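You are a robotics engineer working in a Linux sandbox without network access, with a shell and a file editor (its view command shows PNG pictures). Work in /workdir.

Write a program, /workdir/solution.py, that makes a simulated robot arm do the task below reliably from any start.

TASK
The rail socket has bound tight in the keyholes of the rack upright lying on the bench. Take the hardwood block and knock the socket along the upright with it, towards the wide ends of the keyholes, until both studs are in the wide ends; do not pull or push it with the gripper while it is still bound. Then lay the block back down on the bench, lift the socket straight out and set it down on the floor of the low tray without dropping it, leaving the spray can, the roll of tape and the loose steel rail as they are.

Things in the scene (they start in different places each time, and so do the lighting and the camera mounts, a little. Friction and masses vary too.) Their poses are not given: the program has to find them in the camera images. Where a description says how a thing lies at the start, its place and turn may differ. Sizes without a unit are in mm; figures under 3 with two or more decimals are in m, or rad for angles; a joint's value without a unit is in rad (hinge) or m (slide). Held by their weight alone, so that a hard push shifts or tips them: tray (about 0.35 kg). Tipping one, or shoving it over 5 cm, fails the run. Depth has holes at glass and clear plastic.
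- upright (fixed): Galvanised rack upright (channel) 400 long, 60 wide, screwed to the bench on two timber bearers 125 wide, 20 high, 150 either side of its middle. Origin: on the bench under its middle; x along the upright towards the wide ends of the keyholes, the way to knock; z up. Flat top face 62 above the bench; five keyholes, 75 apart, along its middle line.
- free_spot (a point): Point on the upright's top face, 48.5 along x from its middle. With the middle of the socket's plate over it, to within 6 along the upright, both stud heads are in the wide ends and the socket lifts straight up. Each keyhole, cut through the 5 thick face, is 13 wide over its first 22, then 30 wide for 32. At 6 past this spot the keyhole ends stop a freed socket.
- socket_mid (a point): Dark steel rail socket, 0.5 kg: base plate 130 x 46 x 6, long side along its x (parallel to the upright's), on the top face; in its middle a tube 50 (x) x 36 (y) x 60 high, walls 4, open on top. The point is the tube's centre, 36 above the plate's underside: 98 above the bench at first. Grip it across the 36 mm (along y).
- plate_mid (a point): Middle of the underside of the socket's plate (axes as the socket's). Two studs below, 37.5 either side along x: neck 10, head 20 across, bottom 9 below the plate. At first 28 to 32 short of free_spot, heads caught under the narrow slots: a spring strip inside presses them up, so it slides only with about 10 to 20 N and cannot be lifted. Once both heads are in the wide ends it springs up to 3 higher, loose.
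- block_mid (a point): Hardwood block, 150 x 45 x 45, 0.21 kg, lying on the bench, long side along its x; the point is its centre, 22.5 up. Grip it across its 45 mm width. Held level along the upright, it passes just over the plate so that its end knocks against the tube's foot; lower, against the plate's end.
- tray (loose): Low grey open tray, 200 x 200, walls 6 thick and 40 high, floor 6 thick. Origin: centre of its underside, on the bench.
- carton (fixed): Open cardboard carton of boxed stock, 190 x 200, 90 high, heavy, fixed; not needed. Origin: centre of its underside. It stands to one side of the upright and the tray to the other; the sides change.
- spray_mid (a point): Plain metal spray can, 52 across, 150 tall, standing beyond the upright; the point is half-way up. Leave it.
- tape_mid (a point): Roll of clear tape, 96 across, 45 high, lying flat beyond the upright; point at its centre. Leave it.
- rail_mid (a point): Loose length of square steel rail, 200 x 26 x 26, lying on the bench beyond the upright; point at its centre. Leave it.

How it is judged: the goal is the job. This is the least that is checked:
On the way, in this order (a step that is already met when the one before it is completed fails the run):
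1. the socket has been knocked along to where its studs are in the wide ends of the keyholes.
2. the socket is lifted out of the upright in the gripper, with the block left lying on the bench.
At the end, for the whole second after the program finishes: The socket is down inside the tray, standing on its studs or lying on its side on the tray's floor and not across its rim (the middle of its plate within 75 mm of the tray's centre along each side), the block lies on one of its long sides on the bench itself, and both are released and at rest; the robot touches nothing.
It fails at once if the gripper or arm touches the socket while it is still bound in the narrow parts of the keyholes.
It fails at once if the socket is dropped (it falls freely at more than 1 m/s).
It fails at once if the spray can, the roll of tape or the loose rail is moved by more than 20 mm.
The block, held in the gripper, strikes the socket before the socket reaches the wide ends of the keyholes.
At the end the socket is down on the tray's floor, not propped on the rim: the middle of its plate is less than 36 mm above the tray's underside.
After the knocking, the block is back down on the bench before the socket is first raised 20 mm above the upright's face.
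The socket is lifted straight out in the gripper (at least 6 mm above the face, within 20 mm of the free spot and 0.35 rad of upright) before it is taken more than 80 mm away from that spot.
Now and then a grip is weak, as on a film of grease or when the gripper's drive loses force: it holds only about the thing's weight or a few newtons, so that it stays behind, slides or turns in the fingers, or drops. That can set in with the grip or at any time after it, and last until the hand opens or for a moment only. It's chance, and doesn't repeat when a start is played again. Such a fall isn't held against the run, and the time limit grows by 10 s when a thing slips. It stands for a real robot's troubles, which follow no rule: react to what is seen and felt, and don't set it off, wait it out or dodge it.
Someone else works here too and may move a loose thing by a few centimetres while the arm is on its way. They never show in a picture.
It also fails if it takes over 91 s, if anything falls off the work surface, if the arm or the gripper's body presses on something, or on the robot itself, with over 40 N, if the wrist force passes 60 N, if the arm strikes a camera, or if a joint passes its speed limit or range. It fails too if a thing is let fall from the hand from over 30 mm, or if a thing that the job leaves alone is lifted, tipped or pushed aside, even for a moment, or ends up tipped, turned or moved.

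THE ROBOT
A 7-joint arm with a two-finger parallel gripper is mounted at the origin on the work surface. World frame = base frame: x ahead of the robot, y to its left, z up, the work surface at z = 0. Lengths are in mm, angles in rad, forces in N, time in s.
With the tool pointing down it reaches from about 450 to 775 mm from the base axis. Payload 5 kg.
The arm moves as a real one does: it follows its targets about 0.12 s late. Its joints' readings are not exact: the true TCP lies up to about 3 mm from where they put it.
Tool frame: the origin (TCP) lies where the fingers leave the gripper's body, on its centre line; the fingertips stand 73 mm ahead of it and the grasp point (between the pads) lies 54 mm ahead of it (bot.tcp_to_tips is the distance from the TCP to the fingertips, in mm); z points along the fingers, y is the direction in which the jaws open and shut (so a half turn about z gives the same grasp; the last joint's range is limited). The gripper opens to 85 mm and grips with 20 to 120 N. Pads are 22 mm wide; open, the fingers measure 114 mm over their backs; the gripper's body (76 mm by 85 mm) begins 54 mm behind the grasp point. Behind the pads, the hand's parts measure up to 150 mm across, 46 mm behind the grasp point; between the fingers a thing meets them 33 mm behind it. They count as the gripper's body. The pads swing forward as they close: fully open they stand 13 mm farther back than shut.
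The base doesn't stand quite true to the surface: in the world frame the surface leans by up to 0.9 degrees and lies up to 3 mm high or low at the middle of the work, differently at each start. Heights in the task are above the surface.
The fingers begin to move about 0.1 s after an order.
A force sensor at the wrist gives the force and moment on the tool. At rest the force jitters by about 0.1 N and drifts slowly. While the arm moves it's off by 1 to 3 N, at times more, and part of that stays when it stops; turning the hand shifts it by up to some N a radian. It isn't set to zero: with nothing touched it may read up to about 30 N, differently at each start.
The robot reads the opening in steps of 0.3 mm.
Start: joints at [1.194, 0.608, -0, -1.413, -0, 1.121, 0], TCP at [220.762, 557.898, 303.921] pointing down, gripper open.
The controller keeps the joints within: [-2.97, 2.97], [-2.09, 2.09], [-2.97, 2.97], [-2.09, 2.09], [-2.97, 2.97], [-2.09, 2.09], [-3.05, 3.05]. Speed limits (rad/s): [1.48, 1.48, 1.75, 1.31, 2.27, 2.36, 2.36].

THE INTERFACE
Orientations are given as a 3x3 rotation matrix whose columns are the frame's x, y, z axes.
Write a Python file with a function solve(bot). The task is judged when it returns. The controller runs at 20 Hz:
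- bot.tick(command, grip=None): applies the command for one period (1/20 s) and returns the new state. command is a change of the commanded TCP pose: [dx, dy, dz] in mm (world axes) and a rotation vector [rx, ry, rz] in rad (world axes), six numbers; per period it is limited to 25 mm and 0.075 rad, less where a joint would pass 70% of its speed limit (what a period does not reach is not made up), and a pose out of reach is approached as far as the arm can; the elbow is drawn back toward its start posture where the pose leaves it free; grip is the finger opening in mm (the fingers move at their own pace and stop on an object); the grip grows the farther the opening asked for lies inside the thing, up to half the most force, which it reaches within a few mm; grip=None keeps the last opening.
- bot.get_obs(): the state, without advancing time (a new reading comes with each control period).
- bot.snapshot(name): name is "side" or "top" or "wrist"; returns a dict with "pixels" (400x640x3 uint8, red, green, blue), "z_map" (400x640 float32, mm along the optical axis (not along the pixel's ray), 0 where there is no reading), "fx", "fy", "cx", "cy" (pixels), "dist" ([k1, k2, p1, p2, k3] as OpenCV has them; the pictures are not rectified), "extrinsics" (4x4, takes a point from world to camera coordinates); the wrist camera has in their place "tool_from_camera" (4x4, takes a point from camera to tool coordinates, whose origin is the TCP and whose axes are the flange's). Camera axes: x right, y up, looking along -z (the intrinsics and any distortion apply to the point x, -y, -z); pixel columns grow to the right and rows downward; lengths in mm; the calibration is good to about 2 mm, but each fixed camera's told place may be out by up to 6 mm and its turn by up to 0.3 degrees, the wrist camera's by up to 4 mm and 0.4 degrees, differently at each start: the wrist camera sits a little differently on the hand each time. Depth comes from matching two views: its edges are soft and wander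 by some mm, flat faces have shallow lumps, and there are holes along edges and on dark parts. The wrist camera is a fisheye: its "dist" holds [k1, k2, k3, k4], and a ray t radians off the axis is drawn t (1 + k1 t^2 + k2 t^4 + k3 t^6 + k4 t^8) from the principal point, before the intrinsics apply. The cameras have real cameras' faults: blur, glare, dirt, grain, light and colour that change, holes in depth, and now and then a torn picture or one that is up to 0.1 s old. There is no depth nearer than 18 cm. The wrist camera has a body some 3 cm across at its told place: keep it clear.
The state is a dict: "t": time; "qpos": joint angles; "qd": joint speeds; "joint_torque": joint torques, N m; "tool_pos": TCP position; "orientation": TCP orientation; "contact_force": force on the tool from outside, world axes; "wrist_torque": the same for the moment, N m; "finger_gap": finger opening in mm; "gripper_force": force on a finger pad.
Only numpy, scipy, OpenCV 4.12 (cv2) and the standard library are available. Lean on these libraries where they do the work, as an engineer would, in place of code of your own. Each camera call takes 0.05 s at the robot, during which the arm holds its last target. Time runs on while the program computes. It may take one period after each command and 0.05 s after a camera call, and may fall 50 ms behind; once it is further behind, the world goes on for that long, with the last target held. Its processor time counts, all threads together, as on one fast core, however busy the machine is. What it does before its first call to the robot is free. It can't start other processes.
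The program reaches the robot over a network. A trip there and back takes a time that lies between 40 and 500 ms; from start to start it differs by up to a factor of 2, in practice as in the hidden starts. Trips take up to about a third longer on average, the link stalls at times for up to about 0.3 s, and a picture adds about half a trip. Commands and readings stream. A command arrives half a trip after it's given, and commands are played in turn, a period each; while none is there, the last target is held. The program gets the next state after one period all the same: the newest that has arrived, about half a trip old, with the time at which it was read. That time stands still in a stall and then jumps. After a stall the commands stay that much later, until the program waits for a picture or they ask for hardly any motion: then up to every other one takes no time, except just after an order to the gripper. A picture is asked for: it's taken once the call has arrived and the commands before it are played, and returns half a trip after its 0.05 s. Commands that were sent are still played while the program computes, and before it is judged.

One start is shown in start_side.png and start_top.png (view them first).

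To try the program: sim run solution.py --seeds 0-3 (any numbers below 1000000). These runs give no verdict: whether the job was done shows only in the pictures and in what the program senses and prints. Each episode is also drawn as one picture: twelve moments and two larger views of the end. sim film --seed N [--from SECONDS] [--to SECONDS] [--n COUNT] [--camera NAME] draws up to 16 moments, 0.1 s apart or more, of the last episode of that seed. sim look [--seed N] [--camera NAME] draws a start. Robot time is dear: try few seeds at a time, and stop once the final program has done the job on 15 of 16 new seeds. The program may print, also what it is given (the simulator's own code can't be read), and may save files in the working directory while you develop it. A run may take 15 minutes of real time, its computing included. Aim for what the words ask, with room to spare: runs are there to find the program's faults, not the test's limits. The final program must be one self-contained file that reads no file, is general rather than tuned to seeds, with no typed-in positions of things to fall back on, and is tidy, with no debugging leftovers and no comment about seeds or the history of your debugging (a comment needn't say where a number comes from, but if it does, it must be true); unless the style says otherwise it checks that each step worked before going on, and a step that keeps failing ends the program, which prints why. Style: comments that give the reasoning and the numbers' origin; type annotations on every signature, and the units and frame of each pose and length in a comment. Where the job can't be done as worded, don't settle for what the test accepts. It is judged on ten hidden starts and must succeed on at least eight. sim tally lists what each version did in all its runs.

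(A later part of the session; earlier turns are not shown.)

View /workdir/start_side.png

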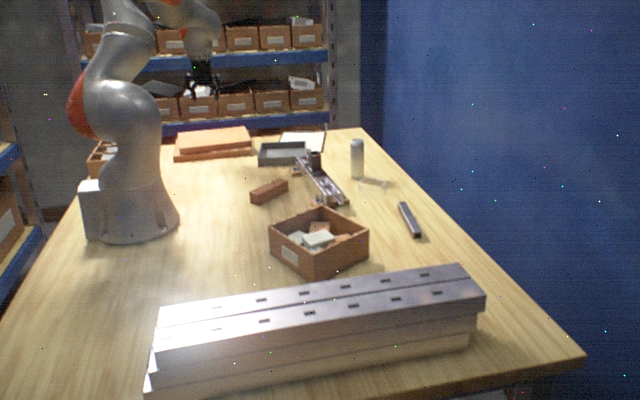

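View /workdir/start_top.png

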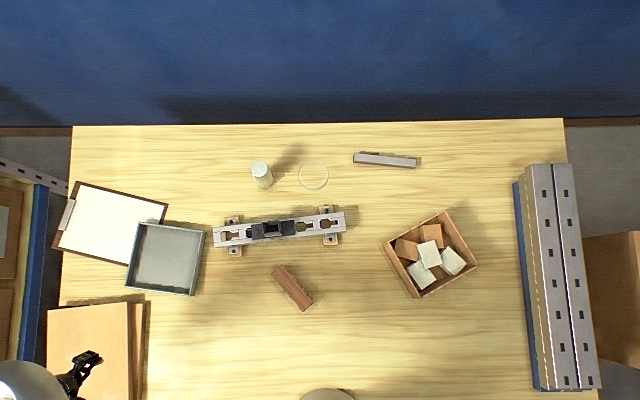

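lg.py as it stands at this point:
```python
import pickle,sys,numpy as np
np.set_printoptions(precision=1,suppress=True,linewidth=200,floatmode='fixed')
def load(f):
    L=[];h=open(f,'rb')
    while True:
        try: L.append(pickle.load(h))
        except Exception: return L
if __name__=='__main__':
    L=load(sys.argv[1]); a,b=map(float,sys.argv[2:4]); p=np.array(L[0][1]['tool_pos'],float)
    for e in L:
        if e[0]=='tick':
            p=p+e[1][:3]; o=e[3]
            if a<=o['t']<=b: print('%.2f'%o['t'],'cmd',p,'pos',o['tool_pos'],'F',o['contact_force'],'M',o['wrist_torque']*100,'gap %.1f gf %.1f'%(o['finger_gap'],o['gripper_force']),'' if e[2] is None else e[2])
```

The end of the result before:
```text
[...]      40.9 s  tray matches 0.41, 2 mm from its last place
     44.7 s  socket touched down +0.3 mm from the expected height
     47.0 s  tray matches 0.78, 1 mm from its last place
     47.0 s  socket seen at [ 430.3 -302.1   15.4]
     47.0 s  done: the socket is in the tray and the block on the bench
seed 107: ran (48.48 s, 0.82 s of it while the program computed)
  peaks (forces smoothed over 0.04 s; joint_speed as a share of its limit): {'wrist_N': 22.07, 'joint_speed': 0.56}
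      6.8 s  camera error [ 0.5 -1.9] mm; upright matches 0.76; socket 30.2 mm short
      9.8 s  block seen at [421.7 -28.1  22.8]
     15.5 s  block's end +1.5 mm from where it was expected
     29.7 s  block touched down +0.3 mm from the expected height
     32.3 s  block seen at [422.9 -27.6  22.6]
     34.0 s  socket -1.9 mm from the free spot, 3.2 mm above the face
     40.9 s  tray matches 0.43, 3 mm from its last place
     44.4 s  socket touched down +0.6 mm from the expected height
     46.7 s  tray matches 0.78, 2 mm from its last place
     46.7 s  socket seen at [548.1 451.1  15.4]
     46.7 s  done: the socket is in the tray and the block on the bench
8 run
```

```bash
cd /workdir; sim film --seed 102 --from 42 --to 48.2 --n 16 --camera wrist; sim film --seed 104 --from 16 --to 29 --n 16 --camera wrist; sim film --seed 105 --from 15 --to 32.5 --n 16 --camera wrist
```

```text
picture: /workdir/pics/part_0_102.png
picture: /workdir/pics/part_1_104.png
picture: /workdir/pics/part_2_105.png
```

View /workdir/pics/part_0_102.png

View /workdir/pics/part_1_104.png

View /workdir/pics/part_2_105.png

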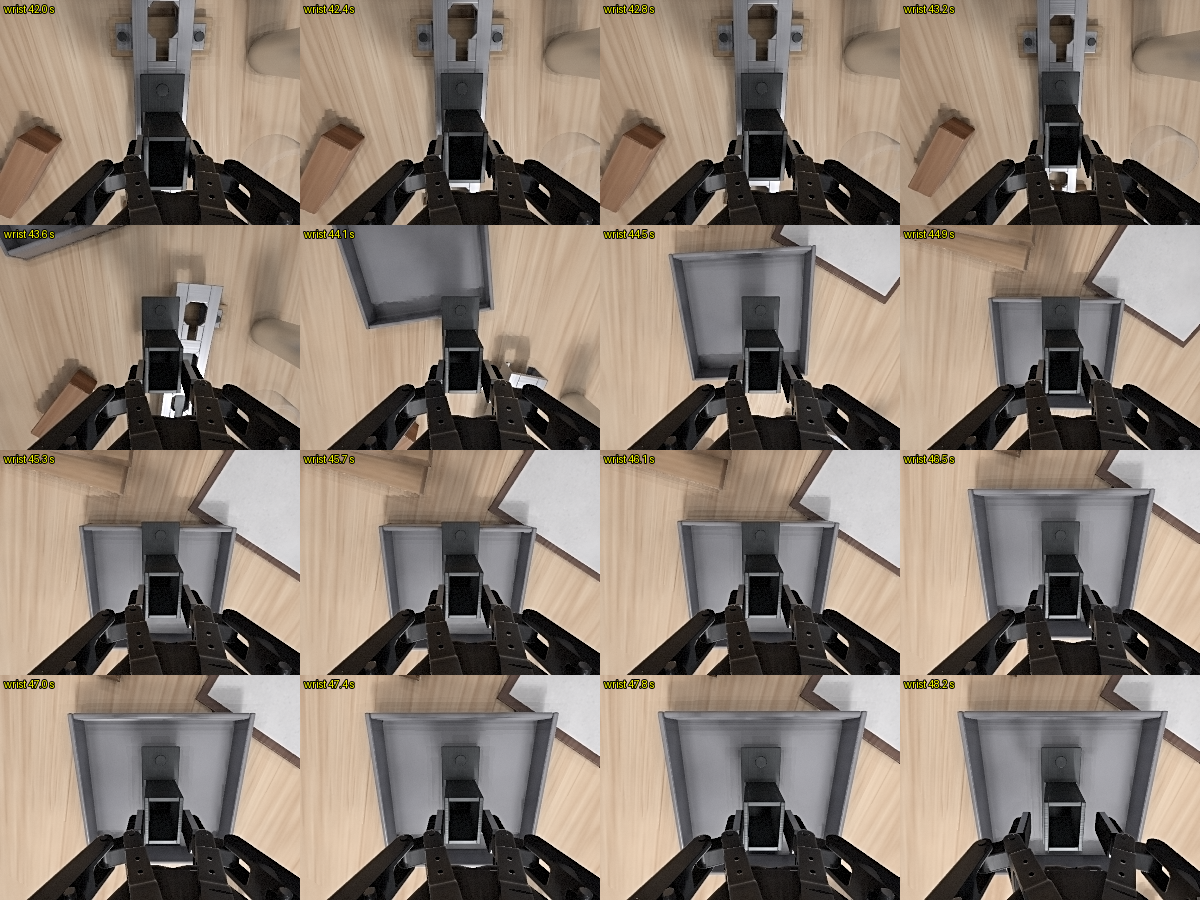

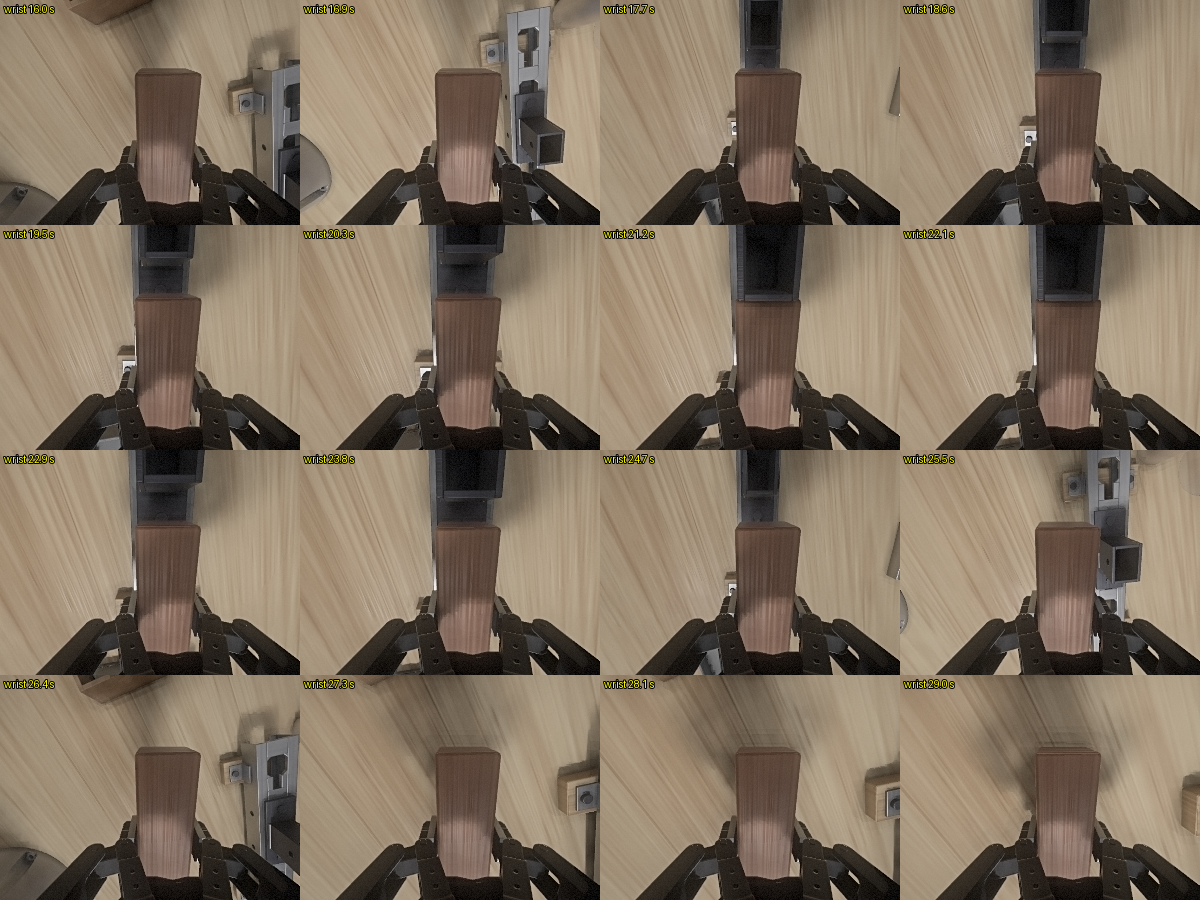

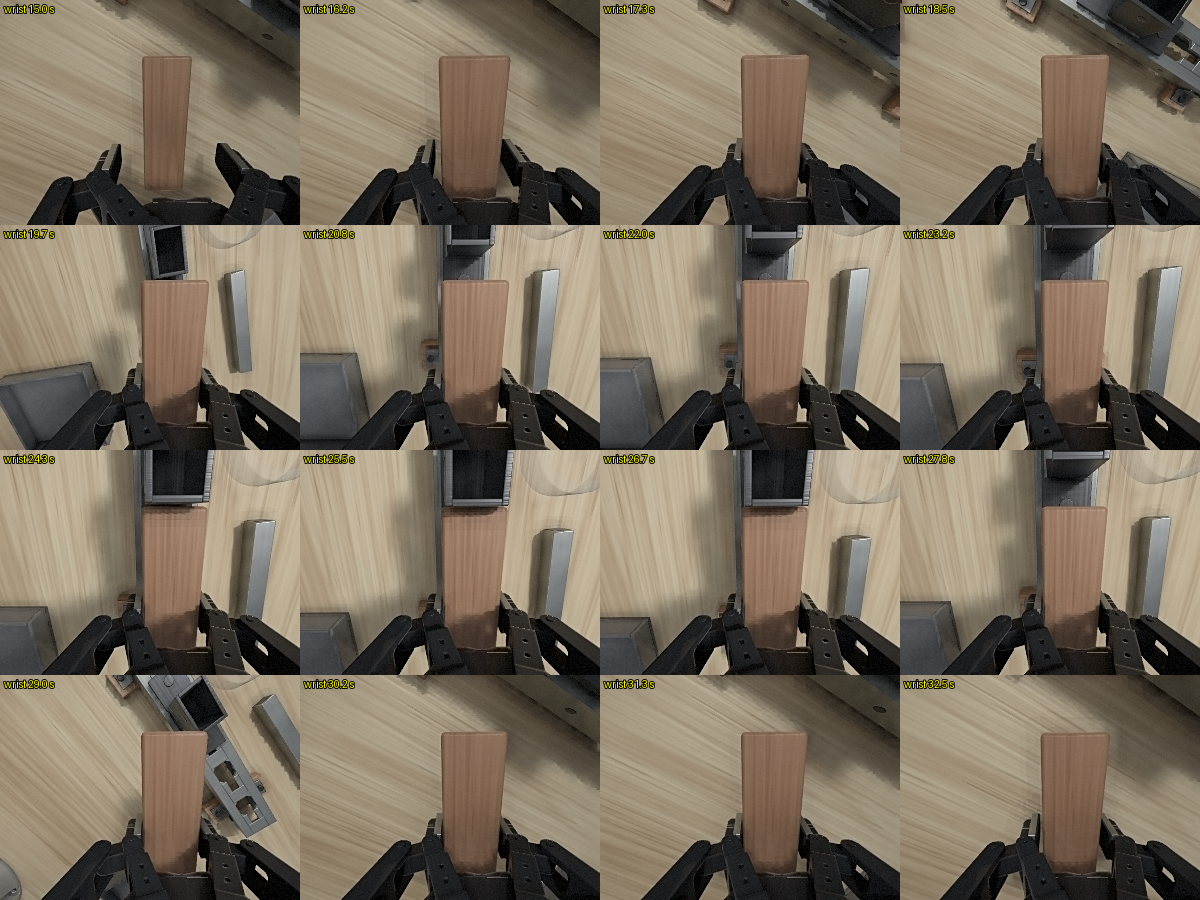

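```bash
cd /workdir; cat > t4.py <<'E'
import glob,numpy as np
from lg import load
res=[];allv=[]
for f in sorted(glob.glob('data/r_*')):
    T=[e for e in load(f) if e[0]=='tick']
    if len(T)<500: continue
    gf=np.array([e[3]['gripper_force'] for e in T]); dz=np.array([e[1][2] for e in T]); Fz=np.array([e[3]['contact_force'][2] for e in T])
    z=np.array([e[3]['tool_pos'][2] for e in T])
    i=1
    while i<len(T):
        if 2<gf[i]<16 and dz[i]<-0.05 and abs(dz[i-1])<1e-3 and dz[i:i+12].sum()<-12:
            j=i+22; d=Fz[i:j]-Fz[i-1]
            if z[i]-z[j]<36: res.append(d.max())
            i=j
        i+=1
print(len(res),np.round(np.sort(res)[-12:],1))
E
python3 t4.py
```

```text
65 [1.0 1.0 1.1 1.1 1.1 1.1 1.1 1.1 1.2 1.2 1.6 2.4]
```

```bash
cd /workdir; sim run solution.py --seeds 108-115 | grep -v -e 'knock, aimed' -e survey -e printed
```

```text
seed 108: ran (44.91 s, 0.76 s of it while the program computed)
  peaks (forces smoothed over 0.04 s; joint_speed as a share of its limit): {'wrist_N': 20.39, 'joint_speed': 0.56}; upsets: ['block was moved 27 mm at 7.5 s']
      6.7 s  camera error [ 3.1 -0.5] mm; upright matches 0.76; socket 30.8 mm short
      8.3 s  block seen at [420.  -81.4  22.7]
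     13.7 s  block's end +1.0 mm from where it was expected
     26.4 s  block touched down +0.1 mm from the expected height
     29.0 s  block seen at [419.1 -82.6  22.7]
     30.5 s  socket -1.8 mm from the free spot, 3.0 mm above the face
     37.7 s  tray matches 0.38, 3 mm from its last place
     41.0 s  socket touched down +0.2 mm from the expected height
     43.2 s  tray matches 0.79, 1 mm from its last place
     43.2 s  socket seen at [ 450.9 -408.8   15.3]
     43.2 s  done: the socket is in the tray and the block on the bench
seed 109: ran (44.31 s, 0.83 s of it while the program computed)
  peaks (forces smoothed over 0.04 s; joint_speed as a share of its limit): {'wrist_N': 20.08, 'joint_speed': 0.54}
      6.4 s  camera error [-0.8 -4.3] mm; upright matches 0.73; socket 29.8 mm short
      8.0 s  block seen at [419.4 121.   22.4]
     13.5 s  block's end +1.5 mm from where it was expected
     25.5 s  block touched down +5.4 mm from the expected height
     27.8 s  block seen at [417.5 119.8  22.3]
     29.2 s  socket -3.7 mm from the free spot, 2.6 mm above the face
     36.8 s  tray matches 0.37, 10 mm from its last place
     40.2 s  socket touched down +0.0 mm from the expected height
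     42.6 s  tray matches 0.81, 1 mm from its last place
     42.6 s  socket seen at [ 434.2 -374.1   15.6]
     42.6 s  done: the socket is in the tray and the block on the bench
seed 110: ran (48.2 s, 0.8 s of it while the program computed)
  peaks (forces smoothed over 0.04 s; joint_speed as a share of its limit): {'wrist_N': 19.09, 'joint_speed': 0.54}
      7.0 s  camera error [ 2.4 -0.8] mm; upright matches 0.67; socket 31.3 mm short
      9.1 s  block seen at [439.4  96.1  22.8]
     14.7 s  block's end +1.2 mm from where it was expected
     29.2 s  block touched down +0.2 mm from the expected height
     31.8 s  block seen at [439.5  94.8  22.6]
     33.8 s  socket -2.1 mm from the free spot, 2.8 mm above the face
     40.5 s  tray matches 0.47, 14 mm from its last place
     44.0 s  socket touched down +0.3 mm from the expected height
     46.5 s  tray matches 0.78, 1 mm from its last place
     46.5 s  socket seen at [563.9 405.3  15.8]
     46.5 s  done: the socket is in the tray and the block on the bench
seed 111: ran (47.62 s, 0.86 s of it while the program computed)
  peaks (forces smoothed over 0.04 s; joint_speed as a share of its limit): {'wrist_N': 18.37, 'joint_speed': 0.57}
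      6.9 s  camera error [ 1.4 -1.2] mm; upright matches 0.74; socket 29.3 mm short
      9.2 s  block seen at [456.3 -45.1  22.8]
     14.4 s  block's end +0.5 mm from where it was expected
     28.8 s  block touched down +0.3 mm from the expected height
     31.4 s  block seen at [455.9 -45.2  22.9]
     33.5 s  socket -2.3 mm from the free spot, 3.1 mm above the face
     40.5 s  tray matches 0.42, 9 mm from its last place
     43.8 s  socket touched down +0.5 mm from the expected height
     45.9 s  tray matches 0.79, 2 mm from its last place
     45.9 s  socket seen at [ 354.  -414.9   15.5]
     45.9 s  done: the socket is in the tray and the block on the bench
seed 112: ran (53.84 s, 0.76 s of it while the program computed)
  peaks (forces smoothed over 0.04 s; joint_speed as a share of its limit): {'wrist_N': 19.1, 'joint_speed': 0.56}
      6.7 s  camera error [-0.5 -2.9] mm; upright matches 0.73; socket 31.7 mm short
      9.6 s  block seen at [563.1 152.3  22.6]
     14.2 s  the block slipped from the fingers
     16.2 s  block seen at [565.1 152.   22.6]
     21.6 s  block's end -1.2 mm from where it was expected
     35.1 s  block touched down +0.1 mm from the expected height
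     37.6 s  block seen at [562.3 150.9  22.6]
     39.7 s  socket -1.7 mm from the free spot, 2.8 mm above the face
     46.9 s  tray matches 0.40, 6 mm from its last place
     50.1 s  socket touched down +0.2 mm from the expected height
     52.2 s  tray matches 0.79, 1 mm from its last place
     52.2 s  socket seen at [ 404.  -327.8   15.3]
     52.2 s  done: the socket is in the tray and the block on the bench
seed 113: ran (46.98 s, 0.8 s of it while the program computed)
  peaks (forces smoothed over 0.04 s; joint_speed as a share of its limit): {'wrist_N': 22.39, 'joint_speed': 0.54}
      6.9 s  camera error [-3.1 -0.8] mm; upright matches 0.70; socket 30.4 mm short
      8.8 s  block seen at [410.7 108.6  23.1]
     14.2 s  block's end +0.6 mm from where it was expected
     28.4 s  block touched down +0.4 mm from the expected height
     31.0 s  block seen at [412.9 108.8  23. ]
     32.8 s  socket -2.4 mm from the free spot, 3.5 mm above the face
     39.9 s  tray matches 0.34, 6 mm from its last place
     43.1 s  socket touched down +0.9 mm from the expected height
     45.2 s  tray matches 0.77, 1 mm from its last place
     45.2 s  socket seen at [ 395.7 -471.    15.6]
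     45.2 s  done: the socket is in the tray and the block on the bench
seed 114: ran (49.38 s, 0.74 s of it while the program computed)
  peaks (forces smoothed over 0.04 s; joint_speed as a share of its limit): {'wrist_N': 22.76, 'joint_speed': 0.57}
      7.0 s  camera error [ 1.5 -0.7] mm; upright matches 0.73; socket 29.7 mm short
      9.3 s  block seen at [473.1  11.5  22.7]
     14.6 s  block's end -0.6 mm from where it was expected
     30.1 s  block touched down +0.2 mm from the expected height
     32.6 s  block seen at [473.8   9.7  22.8]
     34.7 s  socket -2.0 mm from the free spot, 3.0 mm above the face
     41.6 s  tray matches 0.46, 7 mm from its last place
     45.3 s  socket touched down +0.4 mm from the expected height
     47.6 s  tray matches 0.79, 1 mm from its last place
     47.6 s  socket seen at [ 437.1 -288.8   15.6]
     47.6 s  done: the socket is in the tray and the block on the bench
seed 115: ran (47.86 s, 0.69 s of it while the program computed)
  peaks (forces smoothed over 0.04 s; joint_speed as a share of its limit): {'wrist_N': 18.73, 'joint_speed': 0.57}
      6.9 s  camera error [-1.1 -0.7] mm; upright matches 0.74; socket 31.4 mm short
     10.1 s  block seen at [417.2 -70.1  22.8]
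     15.3 s  block's end +0.7 mm from where it was expected
     29.5 s  block touched down +0.2 mm from the expected height
     31.9 s  block seen at [417.3 -70.6  22.7]
     33.9 s  socket -2.0 mm from the free spot, 2.9 mm above the face
     40.8 s  tray matches 0.44, 5 mm from its last place
     44.1 s  socket touched down +0.7 mm from the expected height
     46.2 s  tray matches 0.78, 1 mm from its last place
     46.2 s  socket seen at [557.3 432.7  15.8]
     46.2 s  done: the socket is in the tray and the block on the bench
seed 108 drawn, picture: /workdir/pics/film_46_108.png
seed 109 drawn, picture: /workdir/pics/film_46_109.png
seed 110 drawn, picture: /workdir/pics/film_46_110.png
seed 111 drawn, picture: /workdir/pics/film_46_111.png
seed 112 drawn, picture: /workdir/pics/film_46_112.png
seed 113 drawn, picture: /workdir/pics/film_46_113.png
seed 114 drawn, picture: /workdir/pics/film_46_114.png
seed 115 drawn, picture: /workdir/pics/film_46_115.png
8 run
```

```bash
cd /workdir; python3 -c "
import cv2,glob,numpy as np
def cell(s):
    im=cv2.imread(sorted(glob.glob(f'pics/film_*_{s}.png'))[-1]); b=im[675:]
    c=np.hstack([cv2.resize(b[:330,130:470],(232,225),interpolation=cv2.INTER_AREA),cv2.resize(b[100:370,660:1140],(400,225),interpolation=cv2.INTER_AREA)])
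    cv2.putText(c,str(s),(4,18),0,.6,(0,0,255),2); return c
C=[cell(s) for s in range(100,116)]+[np.zeros((225,632,3),np.uint8)]*2
cv2.imwrite('m.png',np.vstack([np.hstack(C[i:i+3]) for i in range(0,18,3)]))"; sim tally | tail -8; grep -n -i -e seed -e debug -e 'open(.*["'"'"']' solution.py
```

View /workdir/m.png

```text
version 14, b.py: 1 runs, on seeds 12; peak wrist force 23 N, highest fall 23 mm, largest shift of a thing to be left alone 0 mm
version 15, c.py: 1 runs, on seeds 6; peak wrist force 25 N, highest fall 27 mm, largest shift of a thing to be left alone 0 mm
version 16, d.py: 1 runs, on seeds 4; peak wrist force 23 N, highest fall 63 mm, largest shift of a thing to be left alone 0 mm
version 17, a.py: 1 runs, on seeds 7; peak wrist force 22 N, highest fall 0 mm, largest shift of a thing to be left alone 0 mm
version 18, b.py: 1 runs, on seeds 12; peak wrist force 20 N, highest fall 0 mm, largest shift of a thing to be left alone 0 mm
version 19, c.py: 1 runs, on seeds 6; peak wrist force 19 N, highest fall 58 mm, largest shift of a thing to be left alone 0 mm
version 20, a.py: 1 runs, on seeds 7; peak wrist force 19 N, highest fall 1 mm, largest shift of a thing to be left alone 0 mm
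version 21, solution.py as it stands: 16 runs, on seeds 100-115; peak wrist force 23 N, highest fall 0 mm, largest shift of a thing to be left alone 0 mm
```

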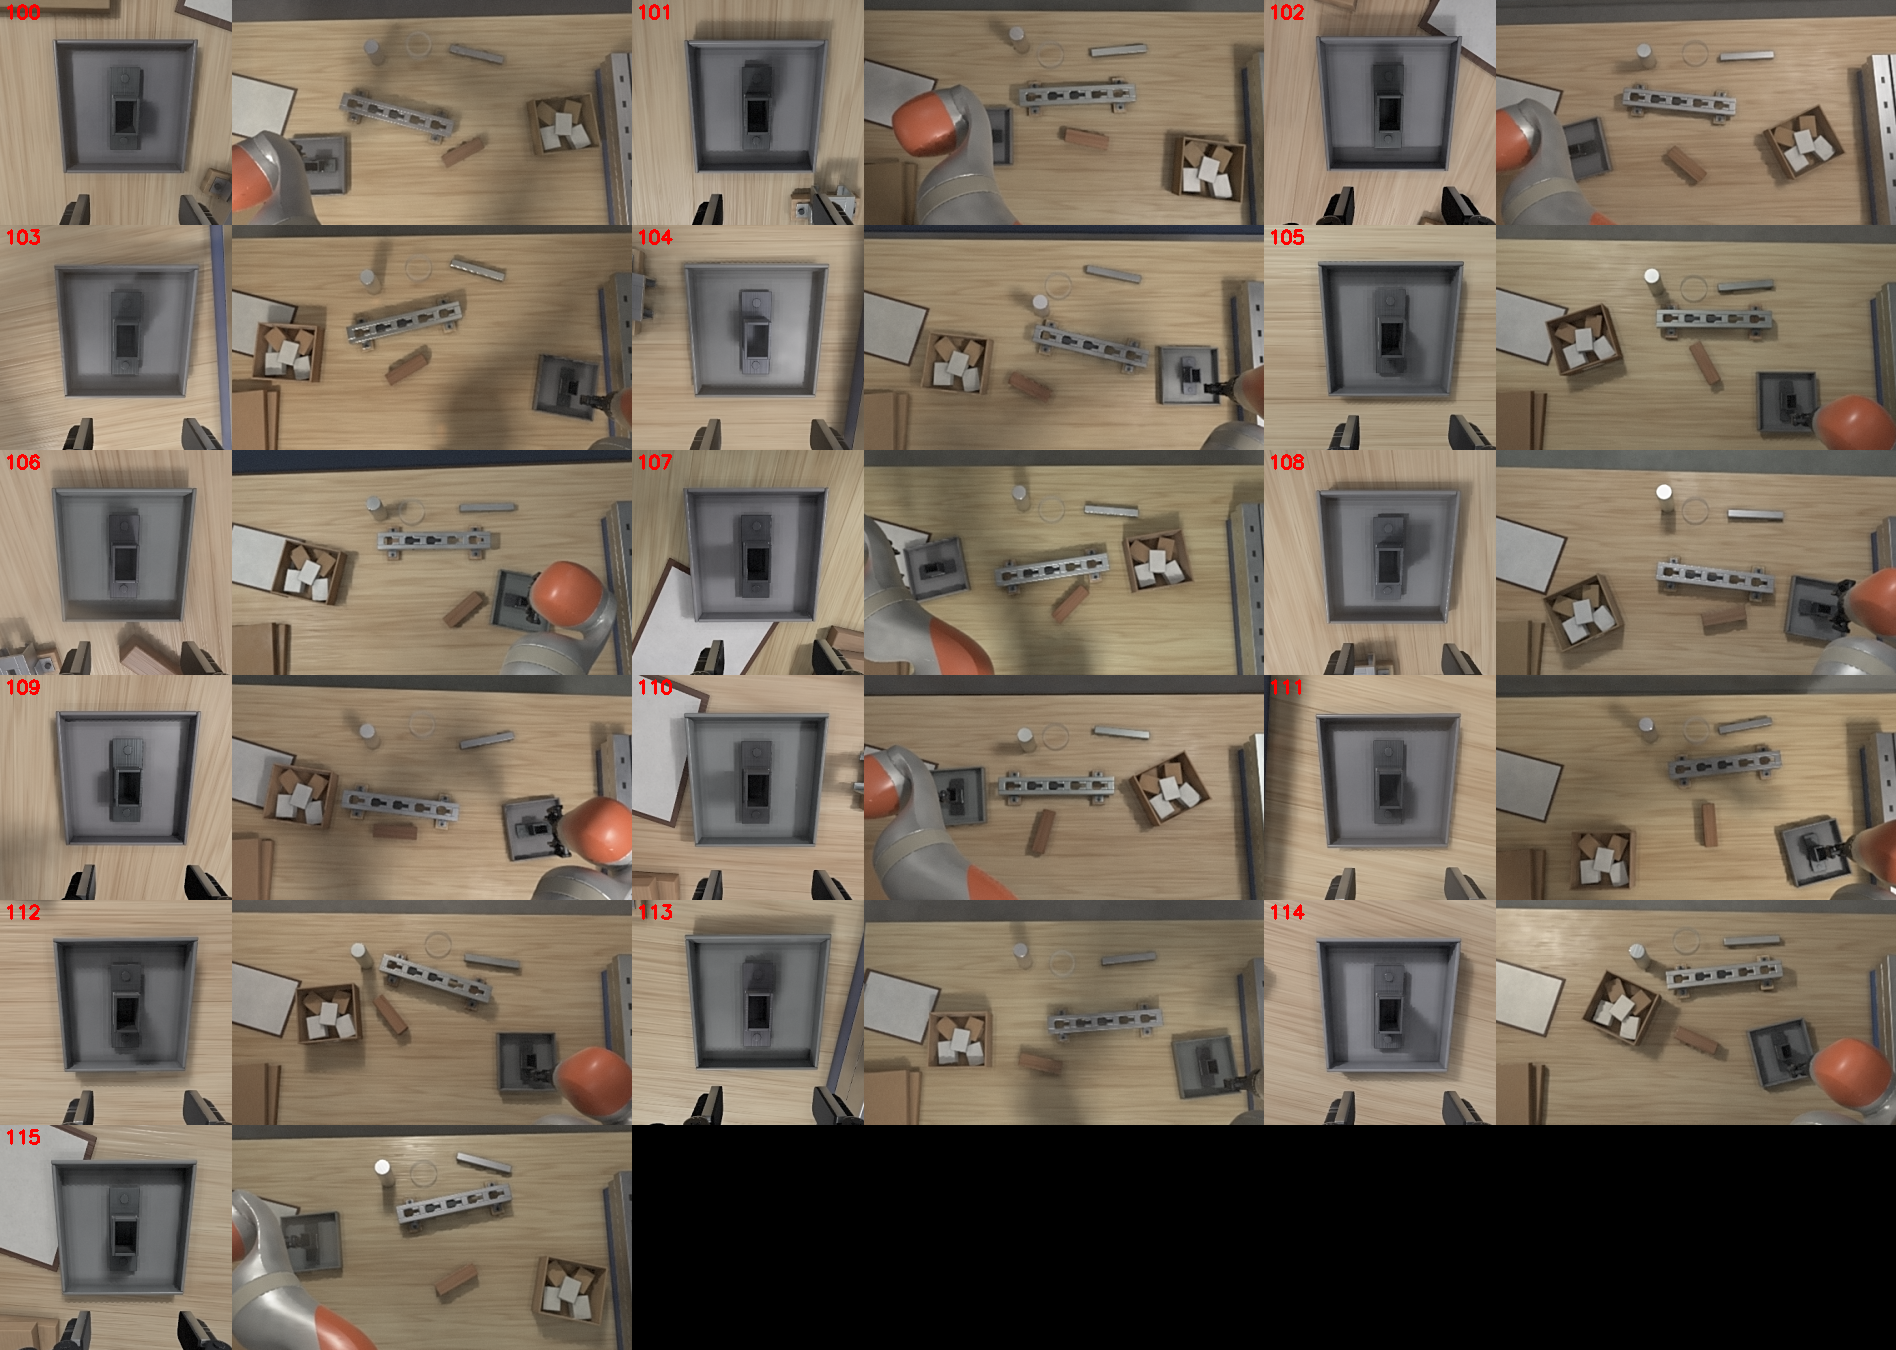

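```bash
cd /workdir; sim tally; rm -f a.py b.py c.py d.py ed.py m*.png
```

```text
versions 1-9: 14 runs
version 10, c.py: 1 runs, on seeds 6; peak wrist force 26 N, highest fall 33 mm, largest shift of a thing to be left alone 0 mm
version 11, dev.py: 6 runs, on seeds 7-12; peak wrist force 26 N, highest fall 0 mm, largest shift of a thing to be left alone 0 mm
version 12, dev.py: 1 runs, on seeds 11; peak wrist force 26 N, highest fall 0 mm, largest shift of a thing to be left alone 0 mm
version 13, a.py: 1 runs, on seeds 7; peak wrist force 66 N, highest fall 4 mm, largest shift of a thing to be left alone 0 mm
version 14, b.py: 1 runs, on seeds 12; peak wrist force 23 N, highest fall 23 mm, largest shift of a thing to be left alone 0 mm
version 15, c.py: 1 runs, on seeds 6; peak wrist force 25 N, highest fall 27 mm, largest shift of a thing to be left alone 0 mm
version 16, d.py: 1 runs, on seeds 4; peak wrist force 23 N, highest fall 63 mm, largest shift of a thing to be left alone 0 mm
version 17, a.py: 1 runs, on seeds 7; peak wrist force 22 N, highest fall 0 mm, largest shift of a thing to be left alone 0 mm
version 18, b.py: 1 runs, on seeds 12; peak wrist force 20 N, highest fall 0 mm, largest shift of a thing to be left alone 0 mm
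version 19, c.py: 1 runs, on seeds 6; peak wrist force 19 N, highest fall 58 mm, largest shift of a thing to be left alone 0 mm
version 20, a.py: 1 runs, on seeds 7; peak wrist force 19 N, highest fall 1 mm, largest shift of a thing to be left alone 0 mm
version 21, solution.py as it stands: 16 runs, on seeds 100-115; peak wrist force 23 N, highest fall 0 mm, largest shift of a thing to be left alone 0 mm
```

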